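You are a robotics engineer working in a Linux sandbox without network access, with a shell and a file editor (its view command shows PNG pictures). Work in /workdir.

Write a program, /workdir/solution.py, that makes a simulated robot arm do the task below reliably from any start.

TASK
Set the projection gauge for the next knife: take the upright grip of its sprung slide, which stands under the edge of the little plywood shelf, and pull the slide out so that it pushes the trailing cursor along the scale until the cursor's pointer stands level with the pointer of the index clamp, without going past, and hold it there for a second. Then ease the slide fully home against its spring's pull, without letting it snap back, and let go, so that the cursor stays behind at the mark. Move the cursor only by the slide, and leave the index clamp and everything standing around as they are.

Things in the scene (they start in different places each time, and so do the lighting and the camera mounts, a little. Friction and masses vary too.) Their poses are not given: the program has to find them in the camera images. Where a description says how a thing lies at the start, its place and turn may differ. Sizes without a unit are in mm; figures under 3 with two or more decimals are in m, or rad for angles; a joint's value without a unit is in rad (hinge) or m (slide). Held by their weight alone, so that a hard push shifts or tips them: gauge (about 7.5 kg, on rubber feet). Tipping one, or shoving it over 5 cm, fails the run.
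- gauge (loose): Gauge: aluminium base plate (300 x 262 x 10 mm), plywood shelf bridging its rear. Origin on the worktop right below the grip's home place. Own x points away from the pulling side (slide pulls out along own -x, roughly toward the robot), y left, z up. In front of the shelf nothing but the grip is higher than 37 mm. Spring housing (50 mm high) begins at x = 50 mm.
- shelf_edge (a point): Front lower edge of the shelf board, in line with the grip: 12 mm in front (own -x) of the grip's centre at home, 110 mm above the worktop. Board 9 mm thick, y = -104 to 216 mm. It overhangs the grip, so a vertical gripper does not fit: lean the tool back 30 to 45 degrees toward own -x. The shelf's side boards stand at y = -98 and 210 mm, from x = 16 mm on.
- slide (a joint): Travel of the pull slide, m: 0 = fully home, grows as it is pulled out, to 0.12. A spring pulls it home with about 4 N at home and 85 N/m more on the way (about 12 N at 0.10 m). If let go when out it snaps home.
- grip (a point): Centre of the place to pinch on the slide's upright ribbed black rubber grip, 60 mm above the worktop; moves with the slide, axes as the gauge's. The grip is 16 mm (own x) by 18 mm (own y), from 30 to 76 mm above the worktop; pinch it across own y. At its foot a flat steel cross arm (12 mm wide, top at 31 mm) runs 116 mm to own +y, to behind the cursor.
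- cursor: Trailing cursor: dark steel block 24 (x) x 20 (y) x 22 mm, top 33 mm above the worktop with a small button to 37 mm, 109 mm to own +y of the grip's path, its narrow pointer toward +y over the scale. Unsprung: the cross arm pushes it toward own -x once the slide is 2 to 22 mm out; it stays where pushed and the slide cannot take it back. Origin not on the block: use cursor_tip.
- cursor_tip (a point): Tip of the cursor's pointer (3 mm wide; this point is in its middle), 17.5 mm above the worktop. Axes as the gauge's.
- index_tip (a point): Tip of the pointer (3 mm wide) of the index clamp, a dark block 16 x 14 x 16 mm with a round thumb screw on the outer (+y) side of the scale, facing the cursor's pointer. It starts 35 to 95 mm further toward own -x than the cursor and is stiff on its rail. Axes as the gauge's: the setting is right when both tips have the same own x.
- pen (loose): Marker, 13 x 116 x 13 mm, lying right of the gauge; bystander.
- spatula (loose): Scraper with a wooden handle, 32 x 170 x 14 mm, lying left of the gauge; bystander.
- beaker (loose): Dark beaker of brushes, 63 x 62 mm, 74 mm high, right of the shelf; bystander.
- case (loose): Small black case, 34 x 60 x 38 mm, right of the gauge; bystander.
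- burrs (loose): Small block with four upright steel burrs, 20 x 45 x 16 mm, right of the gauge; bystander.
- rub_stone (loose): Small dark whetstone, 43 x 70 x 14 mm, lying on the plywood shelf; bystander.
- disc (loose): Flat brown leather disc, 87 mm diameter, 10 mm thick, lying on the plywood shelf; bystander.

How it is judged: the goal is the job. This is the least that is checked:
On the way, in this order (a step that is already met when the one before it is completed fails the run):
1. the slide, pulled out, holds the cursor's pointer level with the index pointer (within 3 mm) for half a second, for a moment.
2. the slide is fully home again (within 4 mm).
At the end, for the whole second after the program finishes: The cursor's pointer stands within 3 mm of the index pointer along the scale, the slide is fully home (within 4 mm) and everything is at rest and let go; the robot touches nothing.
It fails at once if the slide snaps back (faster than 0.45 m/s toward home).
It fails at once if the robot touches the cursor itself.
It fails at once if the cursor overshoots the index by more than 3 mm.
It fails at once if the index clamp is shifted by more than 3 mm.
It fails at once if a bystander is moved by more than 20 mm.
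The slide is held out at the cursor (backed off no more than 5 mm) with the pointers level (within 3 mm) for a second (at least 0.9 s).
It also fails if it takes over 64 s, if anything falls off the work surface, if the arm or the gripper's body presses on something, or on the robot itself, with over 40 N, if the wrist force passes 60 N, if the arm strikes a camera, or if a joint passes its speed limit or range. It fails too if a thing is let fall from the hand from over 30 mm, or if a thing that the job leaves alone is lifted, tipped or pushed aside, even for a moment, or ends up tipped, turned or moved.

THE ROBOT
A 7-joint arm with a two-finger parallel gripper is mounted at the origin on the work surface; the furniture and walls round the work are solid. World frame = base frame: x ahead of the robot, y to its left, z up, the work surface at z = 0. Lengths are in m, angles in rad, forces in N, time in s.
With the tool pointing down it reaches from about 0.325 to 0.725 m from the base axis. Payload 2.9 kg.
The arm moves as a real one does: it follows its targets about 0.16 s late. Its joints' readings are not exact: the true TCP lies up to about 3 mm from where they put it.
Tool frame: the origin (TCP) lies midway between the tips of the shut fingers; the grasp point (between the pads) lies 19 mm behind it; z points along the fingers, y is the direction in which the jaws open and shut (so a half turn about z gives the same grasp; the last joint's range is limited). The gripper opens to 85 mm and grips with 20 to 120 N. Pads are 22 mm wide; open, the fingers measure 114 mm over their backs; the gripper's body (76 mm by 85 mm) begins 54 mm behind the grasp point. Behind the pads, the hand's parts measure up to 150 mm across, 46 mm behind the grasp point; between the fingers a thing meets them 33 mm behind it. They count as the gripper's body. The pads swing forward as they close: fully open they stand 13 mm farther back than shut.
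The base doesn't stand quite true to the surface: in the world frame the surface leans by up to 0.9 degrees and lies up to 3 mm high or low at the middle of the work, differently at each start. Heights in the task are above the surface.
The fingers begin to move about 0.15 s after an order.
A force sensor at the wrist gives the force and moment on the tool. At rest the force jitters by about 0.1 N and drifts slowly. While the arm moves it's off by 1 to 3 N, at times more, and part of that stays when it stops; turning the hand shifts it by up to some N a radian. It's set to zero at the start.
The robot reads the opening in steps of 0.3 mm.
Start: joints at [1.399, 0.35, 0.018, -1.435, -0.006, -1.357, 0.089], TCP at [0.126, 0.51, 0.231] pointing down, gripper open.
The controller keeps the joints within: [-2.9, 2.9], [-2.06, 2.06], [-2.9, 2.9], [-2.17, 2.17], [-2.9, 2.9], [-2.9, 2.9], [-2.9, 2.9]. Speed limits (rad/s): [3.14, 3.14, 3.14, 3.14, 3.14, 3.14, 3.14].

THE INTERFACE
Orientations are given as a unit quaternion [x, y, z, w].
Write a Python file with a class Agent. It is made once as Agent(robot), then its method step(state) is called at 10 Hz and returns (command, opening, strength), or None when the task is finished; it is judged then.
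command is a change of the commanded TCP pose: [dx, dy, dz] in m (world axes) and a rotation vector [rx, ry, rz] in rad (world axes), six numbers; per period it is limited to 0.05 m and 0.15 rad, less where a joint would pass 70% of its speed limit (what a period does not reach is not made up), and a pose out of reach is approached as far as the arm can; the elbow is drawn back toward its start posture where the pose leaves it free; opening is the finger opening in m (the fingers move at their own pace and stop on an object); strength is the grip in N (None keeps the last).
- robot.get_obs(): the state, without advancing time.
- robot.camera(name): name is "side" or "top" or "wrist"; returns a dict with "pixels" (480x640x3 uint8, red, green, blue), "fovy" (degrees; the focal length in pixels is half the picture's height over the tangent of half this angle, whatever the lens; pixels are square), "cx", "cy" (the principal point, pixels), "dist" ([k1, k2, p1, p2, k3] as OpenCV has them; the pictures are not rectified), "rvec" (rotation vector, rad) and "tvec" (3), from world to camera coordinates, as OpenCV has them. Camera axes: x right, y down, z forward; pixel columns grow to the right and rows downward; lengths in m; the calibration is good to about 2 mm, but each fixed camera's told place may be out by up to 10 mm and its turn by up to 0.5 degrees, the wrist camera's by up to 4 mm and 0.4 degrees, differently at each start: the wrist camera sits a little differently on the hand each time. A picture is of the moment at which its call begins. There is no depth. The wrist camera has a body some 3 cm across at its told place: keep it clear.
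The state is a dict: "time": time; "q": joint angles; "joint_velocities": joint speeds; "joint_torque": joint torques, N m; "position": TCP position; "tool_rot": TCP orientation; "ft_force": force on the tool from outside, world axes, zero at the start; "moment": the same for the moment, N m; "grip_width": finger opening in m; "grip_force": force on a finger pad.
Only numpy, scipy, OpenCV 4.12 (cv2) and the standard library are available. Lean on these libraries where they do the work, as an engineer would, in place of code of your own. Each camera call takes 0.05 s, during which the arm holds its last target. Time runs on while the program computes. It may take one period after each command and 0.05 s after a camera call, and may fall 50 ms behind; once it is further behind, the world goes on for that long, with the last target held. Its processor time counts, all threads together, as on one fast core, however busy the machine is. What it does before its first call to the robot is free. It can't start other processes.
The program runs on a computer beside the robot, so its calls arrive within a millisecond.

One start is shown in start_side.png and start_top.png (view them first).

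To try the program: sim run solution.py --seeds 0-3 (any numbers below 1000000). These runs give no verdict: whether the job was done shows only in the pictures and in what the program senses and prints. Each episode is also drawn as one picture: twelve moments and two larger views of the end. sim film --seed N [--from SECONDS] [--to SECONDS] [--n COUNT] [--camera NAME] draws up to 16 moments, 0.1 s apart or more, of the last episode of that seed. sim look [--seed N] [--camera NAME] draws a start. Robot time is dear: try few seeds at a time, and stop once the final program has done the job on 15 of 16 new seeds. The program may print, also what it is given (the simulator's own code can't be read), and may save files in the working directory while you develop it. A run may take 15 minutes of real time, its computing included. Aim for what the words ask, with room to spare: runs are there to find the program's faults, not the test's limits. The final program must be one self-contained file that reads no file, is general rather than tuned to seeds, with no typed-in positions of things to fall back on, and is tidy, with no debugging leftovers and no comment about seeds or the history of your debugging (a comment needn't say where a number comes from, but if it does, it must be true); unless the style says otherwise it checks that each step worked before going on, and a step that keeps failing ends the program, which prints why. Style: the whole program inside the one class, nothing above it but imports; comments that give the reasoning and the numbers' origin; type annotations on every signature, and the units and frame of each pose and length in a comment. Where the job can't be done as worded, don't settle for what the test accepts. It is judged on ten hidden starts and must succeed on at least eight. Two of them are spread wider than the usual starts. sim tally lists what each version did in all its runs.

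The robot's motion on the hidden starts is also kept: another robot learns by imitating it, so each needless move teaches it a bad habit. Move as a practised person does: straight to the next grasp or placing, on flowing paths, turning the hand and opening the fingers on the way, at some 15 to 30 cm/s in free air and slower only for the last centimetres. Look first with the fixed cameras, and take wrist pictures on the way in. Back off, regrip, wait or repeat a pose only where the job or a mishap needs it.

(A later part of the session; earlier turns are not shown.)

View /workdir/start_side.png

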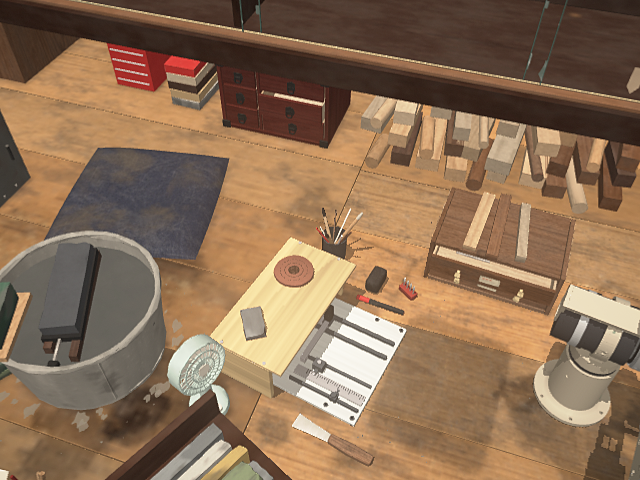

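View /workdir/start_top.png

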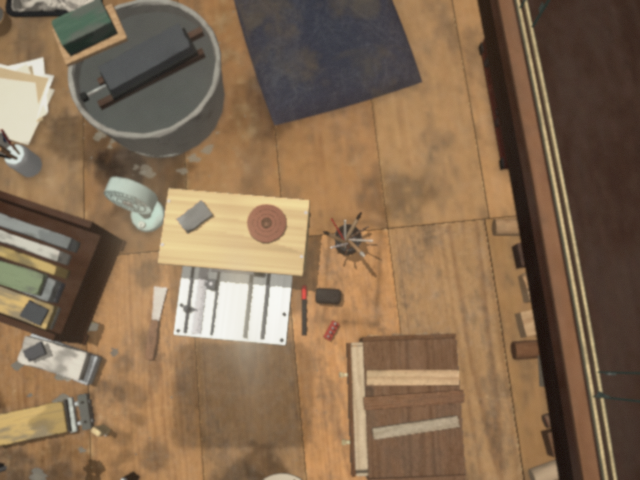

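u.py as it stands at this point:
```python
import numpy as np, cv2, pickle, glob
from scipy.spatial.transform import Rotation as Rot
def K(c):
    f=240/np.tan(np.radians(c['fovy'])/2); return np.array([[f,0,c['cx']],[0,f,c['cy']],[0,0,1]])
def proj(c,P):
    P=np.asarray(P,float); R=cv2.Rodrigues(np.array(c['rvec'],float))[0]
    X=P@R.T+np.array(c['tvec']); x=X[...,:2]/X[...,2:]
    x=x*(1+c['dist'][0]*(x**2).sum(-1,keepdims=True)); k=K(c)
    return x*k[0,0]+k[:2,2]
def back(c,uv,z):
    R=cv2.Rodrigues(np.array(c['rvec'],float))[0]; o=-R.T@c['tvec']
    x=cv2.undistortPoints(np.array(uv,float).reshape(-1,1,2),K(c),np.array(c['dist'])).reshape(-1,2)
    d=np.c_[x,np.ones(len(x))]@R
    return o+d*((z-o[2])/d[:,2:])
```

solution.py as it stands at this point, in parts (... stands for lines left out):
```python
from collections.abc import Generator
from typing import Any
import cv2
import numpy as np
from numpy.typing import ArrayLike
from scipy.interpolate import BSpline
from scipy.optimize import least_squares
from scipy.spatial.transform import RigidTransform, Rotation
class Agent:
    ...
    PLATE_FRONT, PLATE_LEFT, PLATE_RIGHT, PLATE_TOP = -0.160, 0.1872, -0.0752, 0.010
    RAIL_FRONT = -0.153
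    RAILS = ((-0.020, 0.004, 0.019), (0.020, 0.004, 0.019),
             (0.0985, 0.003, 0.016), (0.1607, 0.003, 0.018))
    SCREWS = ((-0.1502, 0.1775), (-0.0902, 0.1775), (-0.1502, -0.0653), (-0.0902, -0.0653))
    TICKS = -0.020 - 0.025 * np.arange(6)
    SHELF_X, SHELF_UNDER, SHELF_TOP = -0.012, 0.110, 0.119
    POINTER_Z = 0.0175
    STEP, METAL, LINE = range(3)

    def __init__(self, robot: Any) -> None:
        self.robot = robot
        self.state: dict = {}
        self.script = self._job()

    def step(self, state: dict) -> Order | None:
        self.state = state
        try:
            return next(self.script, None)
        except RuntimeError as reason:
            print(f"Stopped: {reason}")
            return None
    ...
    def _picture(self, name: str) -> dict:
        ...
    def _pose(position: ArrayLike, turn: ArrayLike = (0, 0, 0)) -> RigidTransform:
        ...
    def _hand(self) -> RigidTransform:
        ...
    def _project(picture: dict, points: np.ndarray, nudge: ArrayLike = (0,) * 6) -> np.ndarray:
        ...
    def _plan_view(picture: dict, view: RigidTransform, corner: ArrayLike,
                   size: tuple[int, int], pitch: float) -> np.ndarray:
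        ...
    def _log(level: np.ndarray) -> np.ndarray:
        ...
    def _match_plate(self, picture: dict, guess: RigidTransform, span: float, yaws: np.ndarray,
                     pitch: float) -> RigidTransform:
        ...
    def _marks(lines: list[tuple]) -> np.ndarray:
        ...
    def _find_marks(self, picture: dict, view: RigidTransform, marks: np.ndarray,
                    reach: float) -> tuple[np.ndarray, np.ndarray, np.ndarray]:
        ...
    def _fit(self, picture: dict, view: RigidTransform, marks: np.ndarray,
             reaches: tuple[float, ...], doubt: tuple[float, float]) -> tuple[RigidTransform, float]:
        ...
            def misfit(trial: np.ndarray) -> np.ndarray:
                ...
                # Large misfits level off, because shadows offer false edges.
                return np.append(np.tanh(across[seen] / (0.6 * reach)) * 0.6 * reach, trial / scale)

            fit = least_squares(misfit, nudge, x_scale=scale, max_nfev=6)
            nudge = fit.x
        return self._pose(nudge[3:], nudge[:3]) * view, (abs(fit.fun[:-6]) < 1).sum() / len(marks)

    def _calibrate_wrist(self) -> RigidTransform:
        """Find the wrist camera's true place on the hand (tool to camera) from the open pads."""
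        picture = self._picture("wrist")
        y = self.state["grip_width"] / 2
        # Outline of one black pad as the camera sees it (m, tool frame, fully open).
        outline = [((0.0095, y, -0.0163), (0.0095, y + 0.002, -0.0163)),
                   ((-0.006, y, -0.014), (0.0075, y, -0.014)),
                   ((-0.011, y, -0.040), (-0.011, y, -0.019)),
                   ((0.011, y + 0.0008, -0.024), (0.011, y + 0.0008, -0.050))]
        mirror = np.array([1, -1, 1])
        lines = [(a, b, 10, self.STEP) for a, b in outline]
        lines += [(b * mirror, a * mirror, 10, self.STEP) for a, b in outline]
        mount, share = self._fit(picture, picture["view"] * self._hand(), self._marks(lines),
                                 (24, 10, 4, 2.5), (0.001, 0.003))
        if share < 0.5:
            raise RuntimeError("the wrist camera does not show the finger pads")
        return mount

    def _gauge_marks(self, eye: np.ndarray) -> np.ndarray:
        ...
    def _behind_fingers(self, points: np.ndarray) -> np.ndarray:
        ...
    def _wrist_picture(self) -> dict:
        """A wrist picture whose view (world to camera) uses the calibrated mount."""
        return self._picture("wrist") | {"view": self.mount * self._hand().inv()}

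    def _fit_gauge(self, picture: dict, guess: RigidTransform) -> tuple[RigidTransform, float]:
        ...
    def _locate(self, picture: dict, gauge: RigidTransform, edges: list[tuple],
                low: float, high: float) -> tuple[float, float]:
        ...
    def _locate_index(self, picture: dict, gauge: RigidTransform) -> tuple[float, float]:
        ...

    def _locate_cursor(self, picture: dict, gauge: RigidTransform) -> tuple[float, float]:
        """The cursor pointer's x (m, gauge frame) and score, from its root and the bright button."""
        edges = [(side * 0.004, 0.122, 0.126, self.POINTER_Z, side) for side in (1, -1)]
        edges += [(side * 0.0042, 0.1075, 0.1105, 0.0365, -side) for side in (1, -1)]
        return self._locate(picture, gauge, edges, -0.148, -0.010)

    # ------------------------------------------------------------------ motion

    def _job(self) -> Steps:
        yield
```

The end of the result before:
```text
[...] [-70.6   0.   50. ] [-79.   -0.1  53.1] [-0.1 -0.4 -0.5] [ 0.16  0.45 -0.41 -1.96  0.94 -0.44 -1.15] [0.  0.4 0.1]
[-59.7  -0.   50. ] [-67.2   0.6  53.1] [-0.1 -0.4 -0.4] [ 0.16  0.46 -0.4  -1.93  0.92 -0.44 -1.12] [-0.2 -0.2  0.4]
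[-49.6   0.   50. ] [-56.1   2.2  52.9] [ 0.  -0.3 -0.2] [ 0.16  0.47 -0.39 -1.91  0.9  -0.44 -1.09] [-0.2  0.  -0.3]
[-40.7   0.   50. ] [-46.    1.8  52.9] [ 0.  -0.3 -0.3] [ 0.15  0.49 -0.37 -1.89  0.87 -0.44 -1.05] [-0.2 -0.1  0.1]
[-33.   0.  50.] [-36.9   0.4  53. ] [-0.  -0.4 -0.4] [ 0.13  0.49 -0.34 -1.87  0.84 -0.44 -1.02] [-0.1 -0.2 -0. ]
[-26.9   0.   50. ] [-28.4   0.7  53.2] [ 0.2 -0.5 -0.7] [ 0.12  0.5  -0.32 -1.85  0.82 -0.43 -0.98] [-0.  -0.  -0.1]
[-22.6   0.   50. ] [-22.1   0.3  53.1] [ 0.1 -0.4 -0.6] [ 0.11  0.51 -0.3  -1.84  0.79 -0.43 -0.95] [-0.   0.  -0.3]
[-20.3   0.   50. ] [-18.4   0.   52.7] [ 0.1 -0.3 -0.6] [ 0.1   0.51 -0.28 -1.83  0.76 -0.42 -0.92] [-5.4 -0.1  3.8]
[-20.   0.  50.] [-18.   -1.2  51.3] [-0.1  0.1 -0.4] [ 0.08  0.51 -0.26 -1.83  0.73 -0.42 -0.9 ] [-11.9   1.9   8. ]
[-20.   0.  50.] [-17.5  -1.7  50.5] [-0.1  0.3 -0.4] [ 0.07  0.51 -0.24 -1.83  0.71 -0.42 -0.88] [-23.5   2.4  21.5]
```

```bash
cd /workdir; python3 - <<'E'
s=open('solution.py').read()
s=s[:s.index('    # ------------------------------------------------------------------ motion')]
s=s.replace('''        return self._picture("wrist") | {"view": self.mount * self._hand().inv()}''','''        picture = self._picture("wrist")
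        return picture | {"view": self.mount * self.told_mount.inv() * picture["view"]}''')
s=s.replace('''    def _calibrate_wrist(self) -> RigidTransform:''','''    def _calibrate_wrist(self) -> None:''')
s=s.replace('''        mount, share = self._fit(picture, picture["view"] * self._hand(), self._marks(lines),
                                 (24, 10, 4, 2.5), (0.001, 0.003))''','''        self.told_mount = picture["view"] * self._hand()
        self.mount, share = self._fit(picture, self.told_mount, self._marks(lines),
                                      (24, 10, 4, 2.5), (0.001, 0.003))''').replace("        return mount\n","")
s=s.replace('''    STEP, METAL, LINE = range(3)
''','''    STEP, METAL, LINE = range(3)
    PUSH_X = -0.018
    LEAN = np.radians(31)
    GRASP = np.array([0.0025, 0.0, 0.047])
    OPEN, AJAR, STRENGTH = 0.085, 0.040, 70.0
    PERIOD, LAG = 0.1, 0.25
    SHORT = 0.0005
''')
s+='''    # ------------------------------------------------------------------ motion

    def _glide(self, length: float, cruise: float, braking: float) -> Generator[float, None, None]:
        """Distance covered (m) after each period of a move; cruise in m/s, braking in m/s^2."""
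        covered = speed = 0.0
        while covered < length:
            stoppable = np.sqrt(2 * braking * (length - covered)) - braking * self.PERIOD / 2
            speed = max(min(speed + 4 * braking * self.PERIOD, cruise, stoppable), 0.005)
            covered = min(covered + speed * self.PERIOD, length)
            yield covered

    def _force(self) -> np.ndarray:
        """Force on the tool (N, gauge axes) since the last tare."""
        return self.gauge.rotation.inv().apply(self.state["ft_force"] - self.tare)

    def _follow(self, pose: RigidTransform, opening: float, holding: bool = False) -> Order:
        """The order that takes the tool on to `pose` (world), with the fingers at `opening` (m)."""
        now = self.state["time"]
        self.trail.append((now, *pose.translation))
        times, *track = np.transpose(self.trail)
        due = np.array([np.interp(now - self.LAG, times, axis) for axis in track])
        shift = pose.translation - self.plan.translation
        turn = (pose.rotation * self.plan.rotation.inv()).as_rotvec()
        trim = 0.15 * (due - self.state["position"]).clip(-0.005, 0.005)
        trim /= 1 + (np.linalg.norm(shift) / 0.01) ** 2
        force = self._force()
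        if np.linalg.norm(force) > (30 if holding else 15):
            raise RuntimeError(f"unexpected force on the hand: {force.round(1)} N")
        if holding:
            across = 4e-5 * (force - force.clip(-3, 3))
            trim = self.gauge.rotation.apply([self.gauge.rotation.inv().apply(trim)[0], *across[1:]])
        elif not turn.any():
            turn = 0.15 * (pose.rotation * self._hand().rotation.inv()).as_rotvec()
        self.plan = pose
        return np.append(shift + trim, turn), opening, self.STRENGTH

    def _find_gauge(self) -> None:
        """Rough gauge pose from the top camera."""
        self.gauge = self._match_plate(self._picture("top"), self._pose([0.6, 0, 0]), 0.35,
                                       np.radians(np.arange(-44, 45, 2)), 0.004)

    def _survey(self) -> None:
        """One wrist picture of the whole plate."""
        picture = self._wrist_picture()
        guess = self.gauge
        if not self.readings:
            guess = self._match_plate(picture, guess, 0.035, np.radians([-2, 0, 2]), 0.002)
        gauge, share = self._fit_gauge(picture, guess)
        index, score = self._locate_index(picture, gauge)
        self.note("survey", picture, share, index, score, gauge)
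        if share > 0.7 and score > 0.45:
            self.gauge = gauge
            self.readings.append(index)

    def _index_known(self) -> bool:
        return len(self.readings) > 1 and abs(self.readings[-1] - self.readings[-2]) < 0.0007

    def _approach(self) -> Steps:
        start = self.gauge.inv() * self.plan
        corners = [start.translation, (-0.13, 0.27, 0.19), (-0.11, 0.10, 0.15), (-0.09, 0, 0.07),
                   (-0.045, 0, self.GRASP[2]), self.GRASP]
        path = BSpline([0, 0, 0, 0, 1, 2, 3, 3, 3, 3], np.array(corners), 3)(np.linspace(0, 3, 300))
        run = np.append(0, np.linalg.norm(np.diff(path, axis=0), axis=1).cumsum())
        leaning = Rotation.from_euler("xy", [np.pi, -self.LEAN])
        swing = (leaning * start.rotation.inv()).as_rotvec()
        turned_by = run[np.argmax(path[:, 1] < 0.13)]
        frame, aligned = self.gauge, False
        for count, covered in enumerate(self._glide(run[-1], 0.28, 0.12)):
            point = np.array([np.interp(covered, run, axis) for axis in path.T])
            here = self.gauge.inv().apply(self.state["position"])
            if not self._index_known():
                if here[1] < 0.21 and count % 2:
                    self._survey()
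                if point[1] < 0.07:
                    yield from self._retry(self._survey, self._index_known, self.OPEN,
                                           "the index pointer cannot be made out")
            elif not aligned and here[1] < 0.035:
                aligned = self._align()
            gap = frame.inv() * self.gauge
            frame = frame * self._pose(0.3 * gap.translation, 0.3 * gap.rotation.as_rotvec())
            part = np.sin(min(covered / turned_by, 1) * np.pi / 2)
            turn = Rotation.from_rotvec(part * swing) * start.rotation
            yield self._follow(frame * self._pose(point, turn.as_rotvec()),
                               self.AJAR if self._index_known() else self.OPEN)
        for _ in range(20):
            if np.linalg.norm(self.state["position"] - self.plan.translation) < 0.0015:
                return
            yield self._follow(self.plan, self.AJAR)
        raise RuntimeError("the hand does not reach the grip")

    def _retry(self, look, done, opening, why) -> Steps:
        for _ in range(8):
            if done():
                return
            look()
            yield self._follow(self.plan, opening)
        raise RuntimeError(why)

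    def _align(self) -> bool:
        picture = self._wrist_picture()
        gauge, share = self._fit_gauge(picture, self.gauge)
        self.note("align", picture, share, gauge)
        if share > 0.7:
            self.gauge = gauge
        return share > 0.7

    def _pinch(self) -> Steps:
        self.tare = self.state["ft_force"]
        for _ in range(20):
            width = self.state["grip_width"]
            yield self._follow(self.plan, 0.0, holding=True)
            if self.state["grip_force"] > 10 and abs(self.state["grip_width"] - width) < 0.0004:
                break
        if abs(self.state["grip_width"] - 0.018) > 0.003:
            raise RuntimeError("the fingers did not close on the grip")
        self.home = self.plan
        self.home_x = self.gauge.inv().apply(self.state["position"])[0]

    def _travel(self) -> float:
        return self.home_x - self.gauge.inv().apply(self.state["position"])[0]

    def _slide_to(self, travel: float) -> Order:
        planned_x = self.gauge.inv().apply(self.home.translation)[0]
        shift = self.gauge.rotation.apply([self.home_x - travel - planned_x, 0, 0])
        return self._follow(self._pose(shift) * self.home, 0.0, holding=True)

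    def _job(self) -> Steps:
        self.plan, self.trail, self.tare, self.readings = self._hand(), [], np.zeros(3), []
        self._calibrate_wrist()
        self._find_gauge()
        yield from self._approach()
        self.note("arrived")
        yield from self._pinch()
        self.note("pinched", self._wrist_picture())
        goal = self.PUSH_X - np.mean(self.readings[-2:]) - self.SHORT
        for travel in self._glide(goal - 0.002, 0.08, 0.06):
            yield self._slide_to(travel)
        self.note("near", self._wrist_picture(), goal)
        for travel in np.linspace(goal - 0.002, goal, 5):
            yield self._slide_to(travel)
        for _ in range(20):
            yield self._slide_to(goal)
        self.note("hold", self._wrist_picture(), goal)
        for back in self._glide(goal, 0.08, 0.06):
            yield self._slide_to(goal - back)
        for k in range(20):
            if self._force()[0] < -2:
                break
            yield self._slide_to(-0.0003 * k)
        self.note("home")
        while self.state["grip_width"] < 0.032:
            yield self._follow(self.plan, self.AJAR)
        start = self.plan
        way = self.gauge.rotation.apply([-0.8, 0, 0.6])
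        for covered in self._glide(0.08, 0.2, 0.2):
            yield self._follow(self._pose(covered * way) * start, self.AJAR)
'''
open('solution.py','w').write(s)
E
cat > dev.txt <<'E'

import pickle
Base=Agent
class Agent(Base):
    def __init__(s,r):
        super().__init__(r);s.log=[];s.notes=[]
    def note(s,name,*a):
        a=[dict(x,pixels=x['pixels'].astype('u1'),view=x['view'].as_matrix()) if isinstance(x,dict) else x.as_matrix() if isinstance(x,RigidTransform) else x for x in a]
        s.notes.append((name,s.state,a,s.gauge.as_matrix(),s.mount.as_matrix()))
        print(name,round(s.state['time'],2),(s.gauge.inv().apply(s.state['position'])*1e3).round(1),[round(float(x),4) for x in a if np.isscalar(x)],[(x[:3,3]*1e3).round(1) for x in a if isinstance(x,np.ndarray)])
    def step(s,st):
        o=super().step(st)
        s.log.append((st,s.plan.as_matrix(),s.gauge.as_matrix(),o))
        if o is None:pickle.dump((s.log,s.notes),open('d/r%d.pkl'%(abs(s.log[0][0]['q'][0])*1e7%1e5),'wb'));print('log',int(abs(s.log[0][0]['q'][0])*1e7%1e5))
        return o
    def _job(s):
        yield from super()._job()
        p0=s.plan;d=s.gauge.apply([-.1,.14,.13])-p0.translation;n=np.linalg.norm(d)
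        for c in s._glide(n,.25,.3):yield s._follow(s._pose(d*c/n)*p0,.085)
        for i in range(4):yield s._follow(s.plan,.085)
        p=s._wrist_picture();G,sh=s._fit_gauge(p,s.gauge);i,c=s._locate_index(p,G),s._locate_cursor(p,G)
        s.note('final',p,sh,*i,*c,G);print('SHORT BY %.2f mm'%((c[0]-i[0])*1e3))
E
cat > tr.py <<'E'
from u import *
import sys
np.set_printoptions(suppress=True,linewidth=200)
L,N=pickle.load(open(f'd/r{sys.argv[1]}.pkl','rb'));Gi=np.linalg.inv(L[-1][2])
for st,P,G,o in L[int(sys.argv[2]):int(sys.argv[3])]:
    print(round(st['time'],2),((Gi@P)[:3,3]*1e3).round(1),((Gi@np.r_[st['position'],1])[:3]*1e3).round(1),(Rot.from_quat(st['tool_rot'])*Rot.from_matrix(P[:3,:3]).inv()).as_rotvec(degrees=True).round(1),st['q'][2:6].round(2),(Gi[:3,:3]@st['ft_force']).round(1),round(st['grip_width']*1e3,1),round(st['grip_force']))
im=[n[2][0]['pixels'][...,::-1] for n in N if n[2] and isinstance(n[2][0],dict)]
im+=[0*im[0]]*(-len(im)%3)
cv2.imwrite('d/a.png',np.vstack([np.hstack(im[i:i+3]) for i in range(0,len(im),3)]))
E
cat solution.py dev.txt > dev.py; sim run dev.py --seeds 1 | tee o.txt; python3 tr.py $(grep -oP 'log \K\d+' o.txt) 0 170
```

View /workdir/d/a.png

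```text
seed 1: ran (13.9 s)
  peaks (forces smoothed over 0.04 s; joint_speed as a share of its limit): {'wrist_N': 16.72, 'joint_speed': 0.61}
  printed:
    survey 2.2 [-128.2  207.3  172.2] [0.7727, -0.0924, 0.6075] [array([ 5.968e+02, -4.840e+01,  2.000e-01])]
    survey 2.45 [-121.8  170.3  154.7] [0.9143, -0.0923, 0.7434] [array([ 5.974e+02, -4.900e+01, -3.000e-01])]
    align 3.2 [-90.6  33.9  95.5] [0.9744] [array([599.4, -49.1,  -2.6])]
    arrived 5.45 [ 2.2 -1.1 47.6] [] []
    pinched 5.95 [ 2.1  0.7 47.7] [] []
    near 7.7 [-67.9   0.   47.6] [0.0739] []
    hold 10.25 [-71.7  -0.   47.6] [0.0739] []
    home 12.6 [ 2.   0.7 47.5] [] []
    Stopped: unexpected force on the hand: [-3.9  2.9 14.3] N
    log 31960
seed 1 drawn, picture: /workdir/pics/film_5_1.png
1 run
0.0 [-370.5  634.7  216.5] [-373.1  638.7  216.8] [-0.3  0.3  0.9] [ 0.02 -1.44 -0.   -1.36] [0. 0. 0.] 85.5 0
0.2 [-365.2  626.7  215.8] [-372.9  638.6  217.4] [-0.8  1.   2.6] [ 0.02 -1.44 -0.   -1.36] [ 0.2 -0.1 -0.3] 85.5 0
0.3 [-357.3  614.7  214.8] [-369.6  637.1  218.7] [-1.2  1.6  4.5] [ 0.02 -1.45 -0.   -1.35] [0.1 0.6 0.2] 84.9 0
0.4 [-346.8  598.7  213.4] [-363.3  630.   218.5] [-2.   2.2  6.4] [ 0.   -1.47 -0.01 -1.33] [0.2 0.3 0.6] 84.9 0
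0.5 [-333.8  578.6  211.6] [-354.9  619.1  217.8] [-2.7  3.   8.4] [-0.02 -1.51 -0.02 -1.3 ] [0.3 1.  0.5] 84.9 0
0.6 [-318.7  555.1  209.5] [-345.3  604.9  216.7] [-3.4  3.6 10.2] [-0.04 -1.55 -0.03 -1.26] [ 0.2  0.6 -0.1] 84.9 0
0.7 [-303.7  531.6  207.3] [-333.6  586.6  215.3] [-3.9  4.  11.1] [-0.07 -1.61 -0.05 -1.22] [ 0.4  0.3 -1. ] 84.9 0
0.8 [-288.9  507.9  205. ] [-319.9  564.9  213.6] [-4.1  4.1 11.3] [-0.11 -1.67 -0.07 -1.16] [-0.1 -0.4  0.1] 84.9 0
0.9 [-274.3  484.1  202.7] [-305.3  542.1  211.6] [-4.  4. 11.] [-0.14 -1.74 -0.11 -1.11] [0.2 0.3 0.1] 84.9 0
1.0 [-259.8  460.3  200.3] [-290.5  518.6  209.6] [-3.9  3.9 10.5] [-0.17 -1.8  -0.14 -1.06] [ 0.  -0.5  0.9] 84.9 0
1.1 [-245.6  436.3  197.8] [-276.2  495.2  207.2] [-3.7  3.7 10. ] [-0.21 -1.86 -0.18 -1.01] [-0.8  0.1 -0.2] 84.9 0
1.2 [-231.6  412.2  195.2] [-262.2  472.   204.8] [-3.5  3.5  9.6] [-0.24 -1.92 -0.22 -0.96] [ 0.1 -0.1 -0.4] 84.9 0
1.3 [-217.9  388.   192.5] [-247.9  448.2  202.3] [-3.3  3.3  9. ] [-0.26 -1.97 -0.27 -0.91] [-0.4  0.1  1.2] 84.9 0
1.4 [-204.5  363.5  189.6] [-233.8  424.3  199.7] [-3.   3.1  8.3] [-0.29 -2.01 -0.31 -0.87] [ 0.7  0.1 -0.4] 84.9 0
1.5 [-191.5  338.9  186.5] [-219.9  400.2  196.9] [-2.7  2.8  7.6] [-0.32 -2.05 -0.35 -0.82] [-0.  -0.1 -0.3] 84.9 0
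1.6 [-178.9  314.1  183.2] [-206.4  376.   194. ] [-2.4  2.5  6.8] [-0.36 -2.09 -0.39 -0.78] [-0.3  1.3 -1.1] 84.9 0
1.7 [-167.   289.   179.6] [-193.2  351.5  190.9] [-2.1  2.2  5.9] [-0.4  -2.12 -0.43 -0.73] [-0.8 -0.3 -0.5] 84.9 0
1.8 [-155.8  263.7  175.6] [-180.4  326.3  187.5] [-1.8  1.9  5. ] [-0.45 -2.14 -0.45 -0.69] [-0.6  1.1  0.3] 84.9 0
1.9 [-145.6  238.   171.1] [-167.8  300.   184.7] [-1.1  1.6  3.8] [-0.54 -2.16 -0.46 -0.64] [0.4 0.4 0.8] 84.9 0
2.0 [-136.8  212.3  165.9] [-155.6  271.8  180.7] [-1.   1.3  2.7] [-0.65 -2.16 -0.46 -0.59] [ 0.4 -0.1 -0.2] 84.9 0
2.1 [-130.   187.4  159.9] [-145.9  246.8  175.7] [-0.6  1.   1.9] [-0.74 -2.17 -0.42 -0.53] [ 0.1  0.1 -0.3] 84.9 0
2.2 [-123.7  158.8  153.9] [-138.3  223.7  169.7] [-0.6  0.7  1.1] [-0.79 -2.17 -0.35 -0.48] [ 1.   0.1 -0.9] 84.9 0
2.35 [-119.2  133.1  146.5] [-131.5  192.4  160.8] [-0.6  0.4  0.1] [-0.8  -2.16 -0.23 -0.42] [-0.1 -0.  -0.1] 84.9 0
2.45 [-114.8  109.8  138.1] [-127.   170.8  156. ] [-0.5  0.2 -0.1] [-0.76 -2.16 -0.11 -0.4 ] [-0.2 -0.6  0.2] 84.9 0
2.6 [-110.7   88.8  129. ] [-121.6  136.5  148.7] [-0.5  0.  -0.7] [-0.68 -2.14  0.05 -0.38] [-0.4 -0.8  0.3] 84.9 0
2.7 [-106.6   70.   119.2] [-117.8  120.9  142.4] [-0.5 -0.  -0.3] [-0.62 -2.13  0.17 -0.38] [-0.2 -0.6  0.6] 79.3 0
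2.8 [-102.3   53.3  109.1] [-113.2  101.9  134.9] [-0.4 -0.1 -0.1] [-0.55 -2.11  0.29 -0.38] [-0.4 -0.5  0.8] 65.9 0
2.9 [-97.4  38.7  98.6] [-108.1   82.2  126.6] [-0.5 -0.3 -0.2] [-0.48 -2.1   0.4  -0.38] [-0.5  0.3 -0.1] 51.1 0
3.0 [-91.5  26.4  88.1] [-103.5   64.3  117.2] [-0.5 -0.4 -0.2] [-0.42 -2.08  0.49 -0.38] [-0.8 -0.3 -0.3] 40.1 0
3.1 [-84.3  16.5  78. ] [-98.7  48.4 107.3] [-0.5 -0.4 -0.2] [-0.37 -2.07  0.57 -0.38] [-0.2 -0.3 -0.4] 40.1 0
3.2 [-74.6   9.3  68.4] [-93.6  33.9  97. ] [-0.4 -0.5 -0.3] [-0.33 -2.05  0.64 -0.38] [ 0.7 -0.3 -0.8] 40.1 0
3.35 [-63.8   4.7  60.9] [-86.7  17.6  83.8] [-0.2 -0.5 -0.5] [-0.28 -2.03  0.7  -0.38] [-0.8 -0.1 -0.4] 40.1 0
3.45 [-52.6   2.3  55.6] [-78.8  12.1  76. ] [-0.2 -0.5 -0.3] [-0.25 -2.01  0.73 -0.38] [-0.2  0.2  0.3] 40.1 0
3.55 [-42.    1.1  52.1] [-69.5   5.5  68.4] [-0.2 -0.4 -0.5] [-0.23 -1.99  0.74 -0.37] [-0.3 -0.5 -0.8] 40.1 0
3.65 [-32.3   0.5  49.9] [-58.7   1.9  62.1] [-0.2 -0.4 -0.5] [-0.21 -1.96  0.75 -0.37] [-0.4 -0.2 -1.1] 40.1 0
3.75 [-23.8   0.2  48.6] [-46.1   0.5  57.2] [-0.1 -0.5 -0.5] [-0.2  -1.94  0.75 -0.37] [ 1.  -0.1 -0.4] 40.1 0
3.85 [-16.4   0.1  47.9] [-34.4   0.9  53.5] [ 0.  -0.5 -0.6] [-0.19 -1.91  0.74 -0.36] [ 0.4  0.3 -0.7] 40.1 0
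3.95 [-10.3   0.1  47.4] [-24.7   0.6  50.7] [-0.  -0.4 -0.6] [-0.19 -1.89  0.73 -0.36] [-0.5 -0.  -1.2] 40.1 0
4.05 [-5.3  0.  47.2] [-16.8  -0.   48.9] [-0.  -0.4 -0.6] [-0.18 -1.87  0.72 -0.36] [ 0.1  0.4 -0.2] 40.1 0
4.15 [-1.6  0.  47.1] [-10.    0.2  47.8] [-0.1 -0.4 -0.6] [-0.18 -1.85  0.7  -0.36] [ 0.2 -0.2 -0. ] 40.1 0
4.25 [ 0.9  0.  47. ] [-4.5  0.6 47.3] [-0.1 -0.4 -0.5] [-0.17 -1.84  0.69 -0.36] [-0.1 -0.4 -0.4] 40.1 0
4.35 [ 2.3  0.  47. ] [-0.3  1.5 46.9] [-0.1 -0.4 -0.4] [-0.17 -1.83  0.68 -0.36] [-0.1  0.  -0. ] 40.1 0
4.45 [ 2.5  0.  47. ] [ 2.9  2.8 46.8] [-0.1 -0.4 -0.3] [-0.16 -1.83  0.67 -0.36] [-0.2 -0.2 -0.2] 40.1 0
4.55 [ 2.5  0.  47. ] [ 4.8  3.9 46.8] [-0.1 -0.4 -0.2] [-0.15 -1.82  0.66 -0.36] [ 0.3 -0.1 -0.2] 40.1 0
4.65 [ 2.5  0.  47. ] [ 5.6  4.9 46.5] [-0.1 -0.3 -0. ] [-0.15 -1.82  0.65 -0.36] [-0.1 -0.3 -0.1] 40.1 0
4.75 [ 2.5  0.  47. ] [ 5.8  4.  46.1] [-0.1 -0.3 -0. ] [-0.14 -1.82  0.64 -0.36] [ 0.   0.3 -0.1] 40.1 0
4.85 [ 2.5  0.  47. ] [ 5.4  1.  45.7] [-0.1 -0.2 -0.2] [-0.13 -1.82  0.63 -0.36] [ 0.2 -0.   0. ] 40.1 0
4.95 [ 2.5  0.  47. ] [ 5.2 -1.1 45.6] [-0.1 -0.2 -0.4] [-0.12 -1.82  0.62 -0.36] [-0.2 -0.3 -0.4] 40.1 0
5.05 [ 2.5  0.  47. ] [ 4.3 -2.4 46.3] [-0.1 -0.2 -0.4] [-0.12 -1.83  0.62 -0.36] [-0.3 -0.  -0.1] 40.1 0
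5.15 [ 2.5  0.  47. ] [ 3.2 -3.  46.9] [-0.  -0.2 -0.5] [-0.11 -1.83  0.61 -0.35] [ 0.  -0.   0.2] 40.1 0
5.25 [ 2.5  0.  47. ] [ 2.5 -2.8 47.3] [-0.  -0.1 -0.4] [-0.11 -1.83  0.6  -0.35] [-0.   0.2 -0.2] 40.1 0
5.35 [ 2.5  0.  47. ] [ 2.3 -2.  47.6] [-0.  -0.1 -0.3] [-0.1  -1.83  0.59 -0.35] [-0.1 -0.1  0. ] 40.1 0
5.45 [ 2.5  0.  47. ] [ 2.2 -1.1 47.6] [-0.  -0.1 -0.2] [-0.09 -1.84  0.59 -0.35] [-0.1 -0.1 -0. ] 40.1 0
5.55 [ 2.5  0.  47. ] [ 2.2 -0.4 47.6] [-0.  -0.1 -0.1] [-0.09 -1.84  0.58 -0.35] [ 0.1 -0.   0.1] 40.1 0
5.65 [ 2.5  0.  47. ] [ 2.2 -0.1 47.5] [ 0.  -0.1 -0.1] [-0.08 -1.84  0.57 -0.35] [-0.1  0.  -0.2] 34.2 0
5.75 [ 2.5  0.  47. ] [ 2.3  0.1 47.6] [-0.  -0.1 -0.1] [-0.08 -1.84  0.57 -0.35] [ 0.2 -0.   0.3] 19.3 1
5.85 [ 2.5  0.  47. ] [ 2.1  0.8 47.7] [ 0. -0. -0.] [-0.07 -1.84  0.56 -0.35] [-2.9  1.6  3.1] 16.3 68
5.95 [-0.3  0.  47. ] [ 2.1  0.7 47.7] [ 0. -0. -0.] [-0.07 -1.84  0.56 -0.34] [-4.3  1.4  4. ] 16.3 68
6.1 [-5.1  0.  47. ] [ 2.1  0.7 47.7] [ 0.  -0.1 -0. ] [-0.06 -1.85  0.55 -0.34] [-2.9  1.   3.1] 16.3 68
6.2 [-12.3   0.   47. ] [ 1.8  0.8 47.8] [-0.  -0.2 -0.1] [-0.06 -1.85  0.55 -0.34] [ 4.8 -1.4 -3.4] 16.3 68
6.3 [-20.3   0.   47. ] [-1.7  0.7 47.8] [-0.  -0.3 -0.1] [-0.05 -1.86  0.55 -0.33] [ 5.4 -1.  -3.9] 16.3 68
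6.4 [-27.7   0.   47. ] [-7.5  0.6 47.8] [-0.  -0.3 -0.2] [-0.04 -1.88  0.55 -0.32] [ 7.6 -0.2 -5.5] 16.3 68
6.5 [-34.5   0.   47. ] [-14.3   0.5  47.8] [-0.1 -0.3 -0.2] [-0.03 -1.9   0.55 -0.32] [ 8.6 -0.9 -6.7] 16.3 68
6.6 [-40.7   0.   47. ] [-21.6   0.5  47.8] [-0.1 -0.3 -0.2] [-0.02 -1.92  0.55 -0.31] [ 9.1 -0.6 -7.4] 16.3 68
6.7 [-46.3   0.   47. ] [-28.6   0.4  47.7] [-0.1 -0.3 -0.2] [-0.01 -1.94  0.56 -0.3 ] [ 8.7 -1.5 -7. ] 16.3 68
6.8 [-51.3   0.   47. ] [-35.1   0.4  47.7] [-0.1 -0.3 -0.2] [-0.   -1.96  0.56 -0.3 ] [10.  -0.6 -8.2] 16.3 68
6.9 [-55.7   0.   47. ] [-41.2   0.3  47.7] [-0.1 -0.3 -0.2] [ 0.01 -1.98  0.57 -0.29] [10.5 -1.  -8. ] 16.3 68
7.0 [-59.5   0.   47. ] [-46.6   0.3  47.7] [-0.1 -0.4 -0.3] [ 0.01 -1.99  0.58 -0.29] [10.9 -1.1 -7.5] 16.3 68
7.1 [-62.7   0.   47. ] [-51.4   0.2  47.7] [-0.1 -0.4 -0.3] [ 0.02 -2.    0.58 -0.29] [10.9 -0.9 -7.3] 16.3 68
7.2 [-65.3   0.   47. ] [-55.7   0.2  47.7] [-0.1 -0.4 -0.3] [ 0.02 -2.01  0.59 -0.28] [11.1 -0.9 -7.4] 16.3 68
7.3 [-67.3   0.   47. ] [-59.3   0.1  47.7] [-0.1 -0.4 -0.3] [ 0.03 -2.02  0.6  -0.28] [11.4 -1.3 -7.2] 16.3 68
7.4 [-68.7   0.   47. ] [-62.4   0.1  47.7] [-0.1 -0.4 -0.3] [ 0.03 -2.03  0.6  -0.28] [11.7 -1.2 -6.5] 16.3 68
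7.5 [-69.5   0.   47. ] [-64.8   0.1  47.7] [-0.1 -0.5 -0.3] [ 0.04 -2.04  0.61 -0.28] [11.7 -0.9 -6. ] 16.3 68
7.6 [-69.7   0.   47. ] [-66.6   0.1  47.6] [-0.1 -0.5 -0.3] [ 0.04 -2.04  0.61 -0.28] [11.9 -0.7 -6. ] 16.3 69
7.7 [-69.7   0.   47. ] [-67.9   0.   47.6] [-0.1 -0.5 -0.3] [ 0.04 -2.05  0.61 -0.28] [12.  -1.  -5.5] 16.3 69
7.85 [-70.2   0.   47. ] [-68.8   0.   47.6] [-0.1 -0.5 -0.3] [ 0.04 -2.05  0.61 -0.28] [12.  -0.6 -5. ] 16.3 69
7.95 [-70.7   0.   47. ] [-69.1   0.   47.6] [-0.1 -0.5 -0.3] [ 0.04 -2.05  0.61 -0.28] [12.3 -0.9 -4.7] 16.3 69
8.05 [-71.2   0.   47. ] [-69.5   0.   47.6] [-0.1 -0.5 -0.3] [ 0.04 -2.05  0.62 -0.27] [12.2 -0.6 -4.6] 16.3 69
8.15 [-71.7   0.   47. ] [-69.9   0.   47.6] [-0.1 -0.5 -0.3] [ 0.04 -2.05  0.62 -0.27] [12.3 -0.8 -4.2] 16.3 69
8.25 [-71.7   0.   47. ] [-70.5   0.   47.6] [-0.1 -0.5 -0.3] [ 0.04 -2.05  0.62 -0.27] [12.2 -0.6 -4.2] 16.3 69
8.35 [-71.7   0.   47. ] [-70.9   0.   47.6] [-0.1 -0.6 -0.3] [ 0.05 -2.06  0.62 -0.27] [12.1 -0.7 -4. ] 16.3 69
8.45 [-71.7   0.   47. ] [-71.2  -0.   47.6] [-0.1 -0.6 -0.3] [ 0.05 -2.06  0.62 -0.27] [12.3 -0.6 -4. ] 16.3 69
8.55 [-71.7   0.   47. ] [-71.3   0.   47.6] [-0.1 -0.6 -0.3] [ 0.05 -2.06  0.62 -0.27] [12.2 -0.5 -3.7] 16.3 69
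8.65 [-71.7   0.   47. ] [-71.4   0.   47.6] [-0.1 -0.6 -0.3] [ 0.05 -2.06  0.62 -0.27] [12.1 -0.5 -3.7] 16.3 69
8.75 [-71.7   0.   47. ] [-71.4  -0.   47.6] [-0.1 -0.6 -0.3] [ 0.05 -2.06  0.62 -0.27] [12.2 -0.6 -3.5] 16.3 69
8.85 [-71.7   0.   47. ] [-71.5   0.   47.6] [-0.1 -0.6 -0.3] [ 0.05 -2.06  0.62 -0.27] [12.2 -0.5 -3.5] 16.3 69
8.95 [-71.7   0.   47. ] [-71.5  -0.   47.6] [-0.1 -0.6 -0.3] [ 0.05 -2.06  0.62 -0.27] [12.1 -0.5 -3.4] 16.3 69
9.05 [-71.7   0.   47. ] [-71.5  -0.   47.6] [-0.1 -0.6 -0.3] [ 0.05 -2.06  0.62 -0.27] [12.1 -0.5 -3.3] 16.3 69
9.15 [-71.7   0.   47. ] [-71.5  -0.   47.6] [-0.1 -0.6 -0.3] [ 0.05 -2.06  0.62 -0.27] [12.2 -0.5 -3.2] 16.3 69
9.25 [-71.7   0.   47. ] [-71.6  -0.   47.6] [-0.1 -0.6 -0.3] [ 0.05 -2.06  0.62 -0.27] [12.2 -0.4 -3.2] 16.3 69
9.35 [-71.7   0.   47. ] [-71.6  -0.   47.6] [-0.1 -0.6 -0.3] [ 0.05 -2.06  0.62 -0.27] [12.1 -0.5 -3.2] 16.3 69
9.45 [-71.7   0.   47. ] [-71.6  -0.   47.6] [-0.1 -0.6 -0.3] [ 0.05 -2.06  0.62 -0.27] [12.1 -0.5 -3.1] 16.3 69
9.55 [-71.7   0.   47. ] [-71.6  -0.   47.6] [-0.1 -0.6 -0.3] [ 0.05 -2.06  0.62 -0.27] [12.2 -0.4 -3.2] 16.3 69
9.65 [-71.7   0.   47. ] [-71.6   0.   47.6] [-0.1 -0.6 -0.3] [ 0.05 -2.06  0.62 -0.27] [12.2 -0.5 -3.1] 16.3 69
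9.75 [-71.7   0.   47. ] [-71.6  -0.   47.6] [-0.1 -0.6 -0.3] [ 0.05 -2.06  0.62 -0.27] [12.2 -0.5 -3. ] 16.3 69
9.85 [-71.7   0.   47. ] [-71.6   0.   47.6] [-0.1 -0.6 -0.3] [ 0.05 -2.06  0.62 -0.27] [12.1 -0.4 -3. ] 16.3 69
9.95 [-71.7   0.   47. ] [-71.7  -0.   47.6] [-0.1 -0.6 -0.3] [ 0.05 -2.06  0.62 -0.27] [12.  -0.4 -3.1] 16.3 69
10.05 [-71.7   0.   47. ] [-71.7  -0.   47.6] [-0.1 -0.6 -0.3] [ 0.05 -2.06  0.62 -0.27] [12.1 -0.4 -3. ] 16.3 69
10.15 [-71.7   0.   47. ] [-71.7  -0.   47.6] [-0.1 -0.6 -0.3] [ 0.05 -2.06  0.62 -0.27] [12.1 -0.4 -3.1] 16.3 69
10.25 [-69.3   0.   47. ] [-71.7  -0.   47.6] [-0.1 -0.6 -0.3] [ 0.05 -2.06  0.62 -0.27] [12.1 -0.5 -3.1] 16.3 69
10.4 [-64.5   0.   47. ] [-71.7  -0.   47.6] [-0.1 -0.6 -0.3] [ 0.05 -2.06  0.62 -0.27] [12.2 -0.4 -3.1] 16.3 69
10.5 [-57.3   0.   47. ] [-71.6   0.1  47.6] [-0.1 -0.6 -0.3] [ 0.05 -2.06  0.62 -0.27] [10.9 -3.2 -3.6] 16.3 69
10.6 [-49.3   0.   47. ] [-69.5   0.1  47.7] [-0.1 -0.6 -0.4] [ 0.04 -2.05  0.62 -0.27] [ 9.4 -2.8 -6.8] 16.3 69
10.7 [-41.8   0.   47. ] [-63.7   0.1  47.7] [-0.1 -0.6 -0.4] [ 0.04 -2.04  0.61 -0.27] [ 8.  -2.1 -6.1] 16.3 69
10.8 [-34.8   0.   47. ] [-56.5   0.2  47.7] [-0.1 -0.6 -0.3] [ 0.03 -2.02  0.6  -0.28] [ 7.4 -1.3 -5.5] 16.3 69
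10.9 [-28.4   0.   47. ] [-48.9   0.3  47.7] [-0.1 -0.6 -0.3] [ 0.02 -2.    0.59 -0.28] [ 7.2 -1.4 -4.1] 16.3 69
11.0 [-22.7   0.   47. ] [-41.5   0.3  47.7] [-0.1 -0.7 -0.3] [ 0.02 -1.98  0.58 -0.29] [ 6.4 -1.8 -3.4] 16.3 69
11.1 [-17.5   0.   47. ] [-34.5   0.4  47.7] [-0.1 -0.7 -0.3] [ 0.01 -1.96  0.57 -0.29] [ 5.7 -1.2 -2.8] 16.3 69
11.2 [-13.   0.  47.] [-28.1   0.4  47.7] [-0.1 -0.7 -0.3] [ 0.   -1.95  0.56 -0.29] [ 5.3 -1.1 -2. ] 16.3 69
11.3 [-9.  0. 47.] [-22.5   0.5  47.7] [-0.  -0.6 -0.3] [-0.   -1.93  0.55 -0.3 ] [ 4.9 -1.  -1.8] 16.3 69
11.4 [-5.6  0.  47. ] [-17.4   0.6  47.7] [-0.  -0.6 -0.3] [-0.   -1.92  0.54 -0.3 ] [ 5.  -1.3 -1.7] 16.3 69
11.5 [-2.9  0.  47. ] [-12.9   0.6  47.7] [-0.  -0.6 -0.2] [-0.01 -1.91  0.53 -0.3 ] [ 4.4 -1.4 -1.1] 16.3 70
11.6 [-0.7  0.  47. ] [-8.6  0.6 47.7] [ 0.  -0.5 -0.2] [-0.01 -1.9   0.53 -0.31] [3.6 0.1 1.8] 16.3 70
11.7 [ 0.8  0.  47. ] [-4.4  0.6 47.6] [ 0.  -0.6 -0.2] [-0.01 -1.88  0.52 -0.31] [3.3 1.3 4.8] 16.3 70
11.8 [ 1.8  0.  47. ] [-1.1  0.6 47.6] [ 0.  -0.6 -0.2] [-0.01 -1.88  0.51 -0.31] [3.5 2.2 7. ] 16.3 70
11.9 [ 2.1  0.  47. ] [ 0.8  0.6 47.6] [ 0.  -0.5 -0.2] [-0.01 -1.87  0.51 -0.31] [3.5 3.3 7.8] 16.3 70
12.0 [ 2.1  0.  47. ] [ 1.3  0.6 47.6] [ 0.  -0.4 -0.1] [-0.01 -1.87  0.5  -0.32] [3.7 3.7 8.1] 16.3 71
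12.1 [ 2.4  0.  47. ] [ 1.6  0.6 47.6] [ 0.  -0.4 -0.1] [-0.01 -1.87  0.5  -0.32] [3.6 3.3 7.2] 16.3 70
12.2 [ 2.7  0.  47. ] [ 1.9  0.7 47.6] [-0.  -0.4 -0.2] [-0.01 -1.87  0.49 -0.32] [2.6 1.8 6.9] 16.3 71
12.3 [ 3.  0. 47.] [ 2.   0.7 47.6] [-0.  -0.3 -0.1] [-0.   -1.87  0.49 -0.32] [1.1 1.8 8.4] 16.3 71
12.4 [ 3.3  0.  47. ] [ 2.   0.7 47.5] [-0.  -0.3 -0.1] [-0.   -1.87  0.49 -0.32] [-0.2  1.6 10.2] 16.3 71
12.5 [ 3.6  0.  47. ] [ 2.   0.7 47.5] [-0.  -0.2 -0.1] [-0.   -1.87  0.48 -0.32] [-1.9  2.3 12.2] 16.3 71
12.6 [ 3.6  0.  47. ] [ 2.   0.7 47.5] [-0.  -0.2 -0.1] [ 0.   -1.87  0.48 -0.32] [-4.   2.8 14.3] 16.3 72
```

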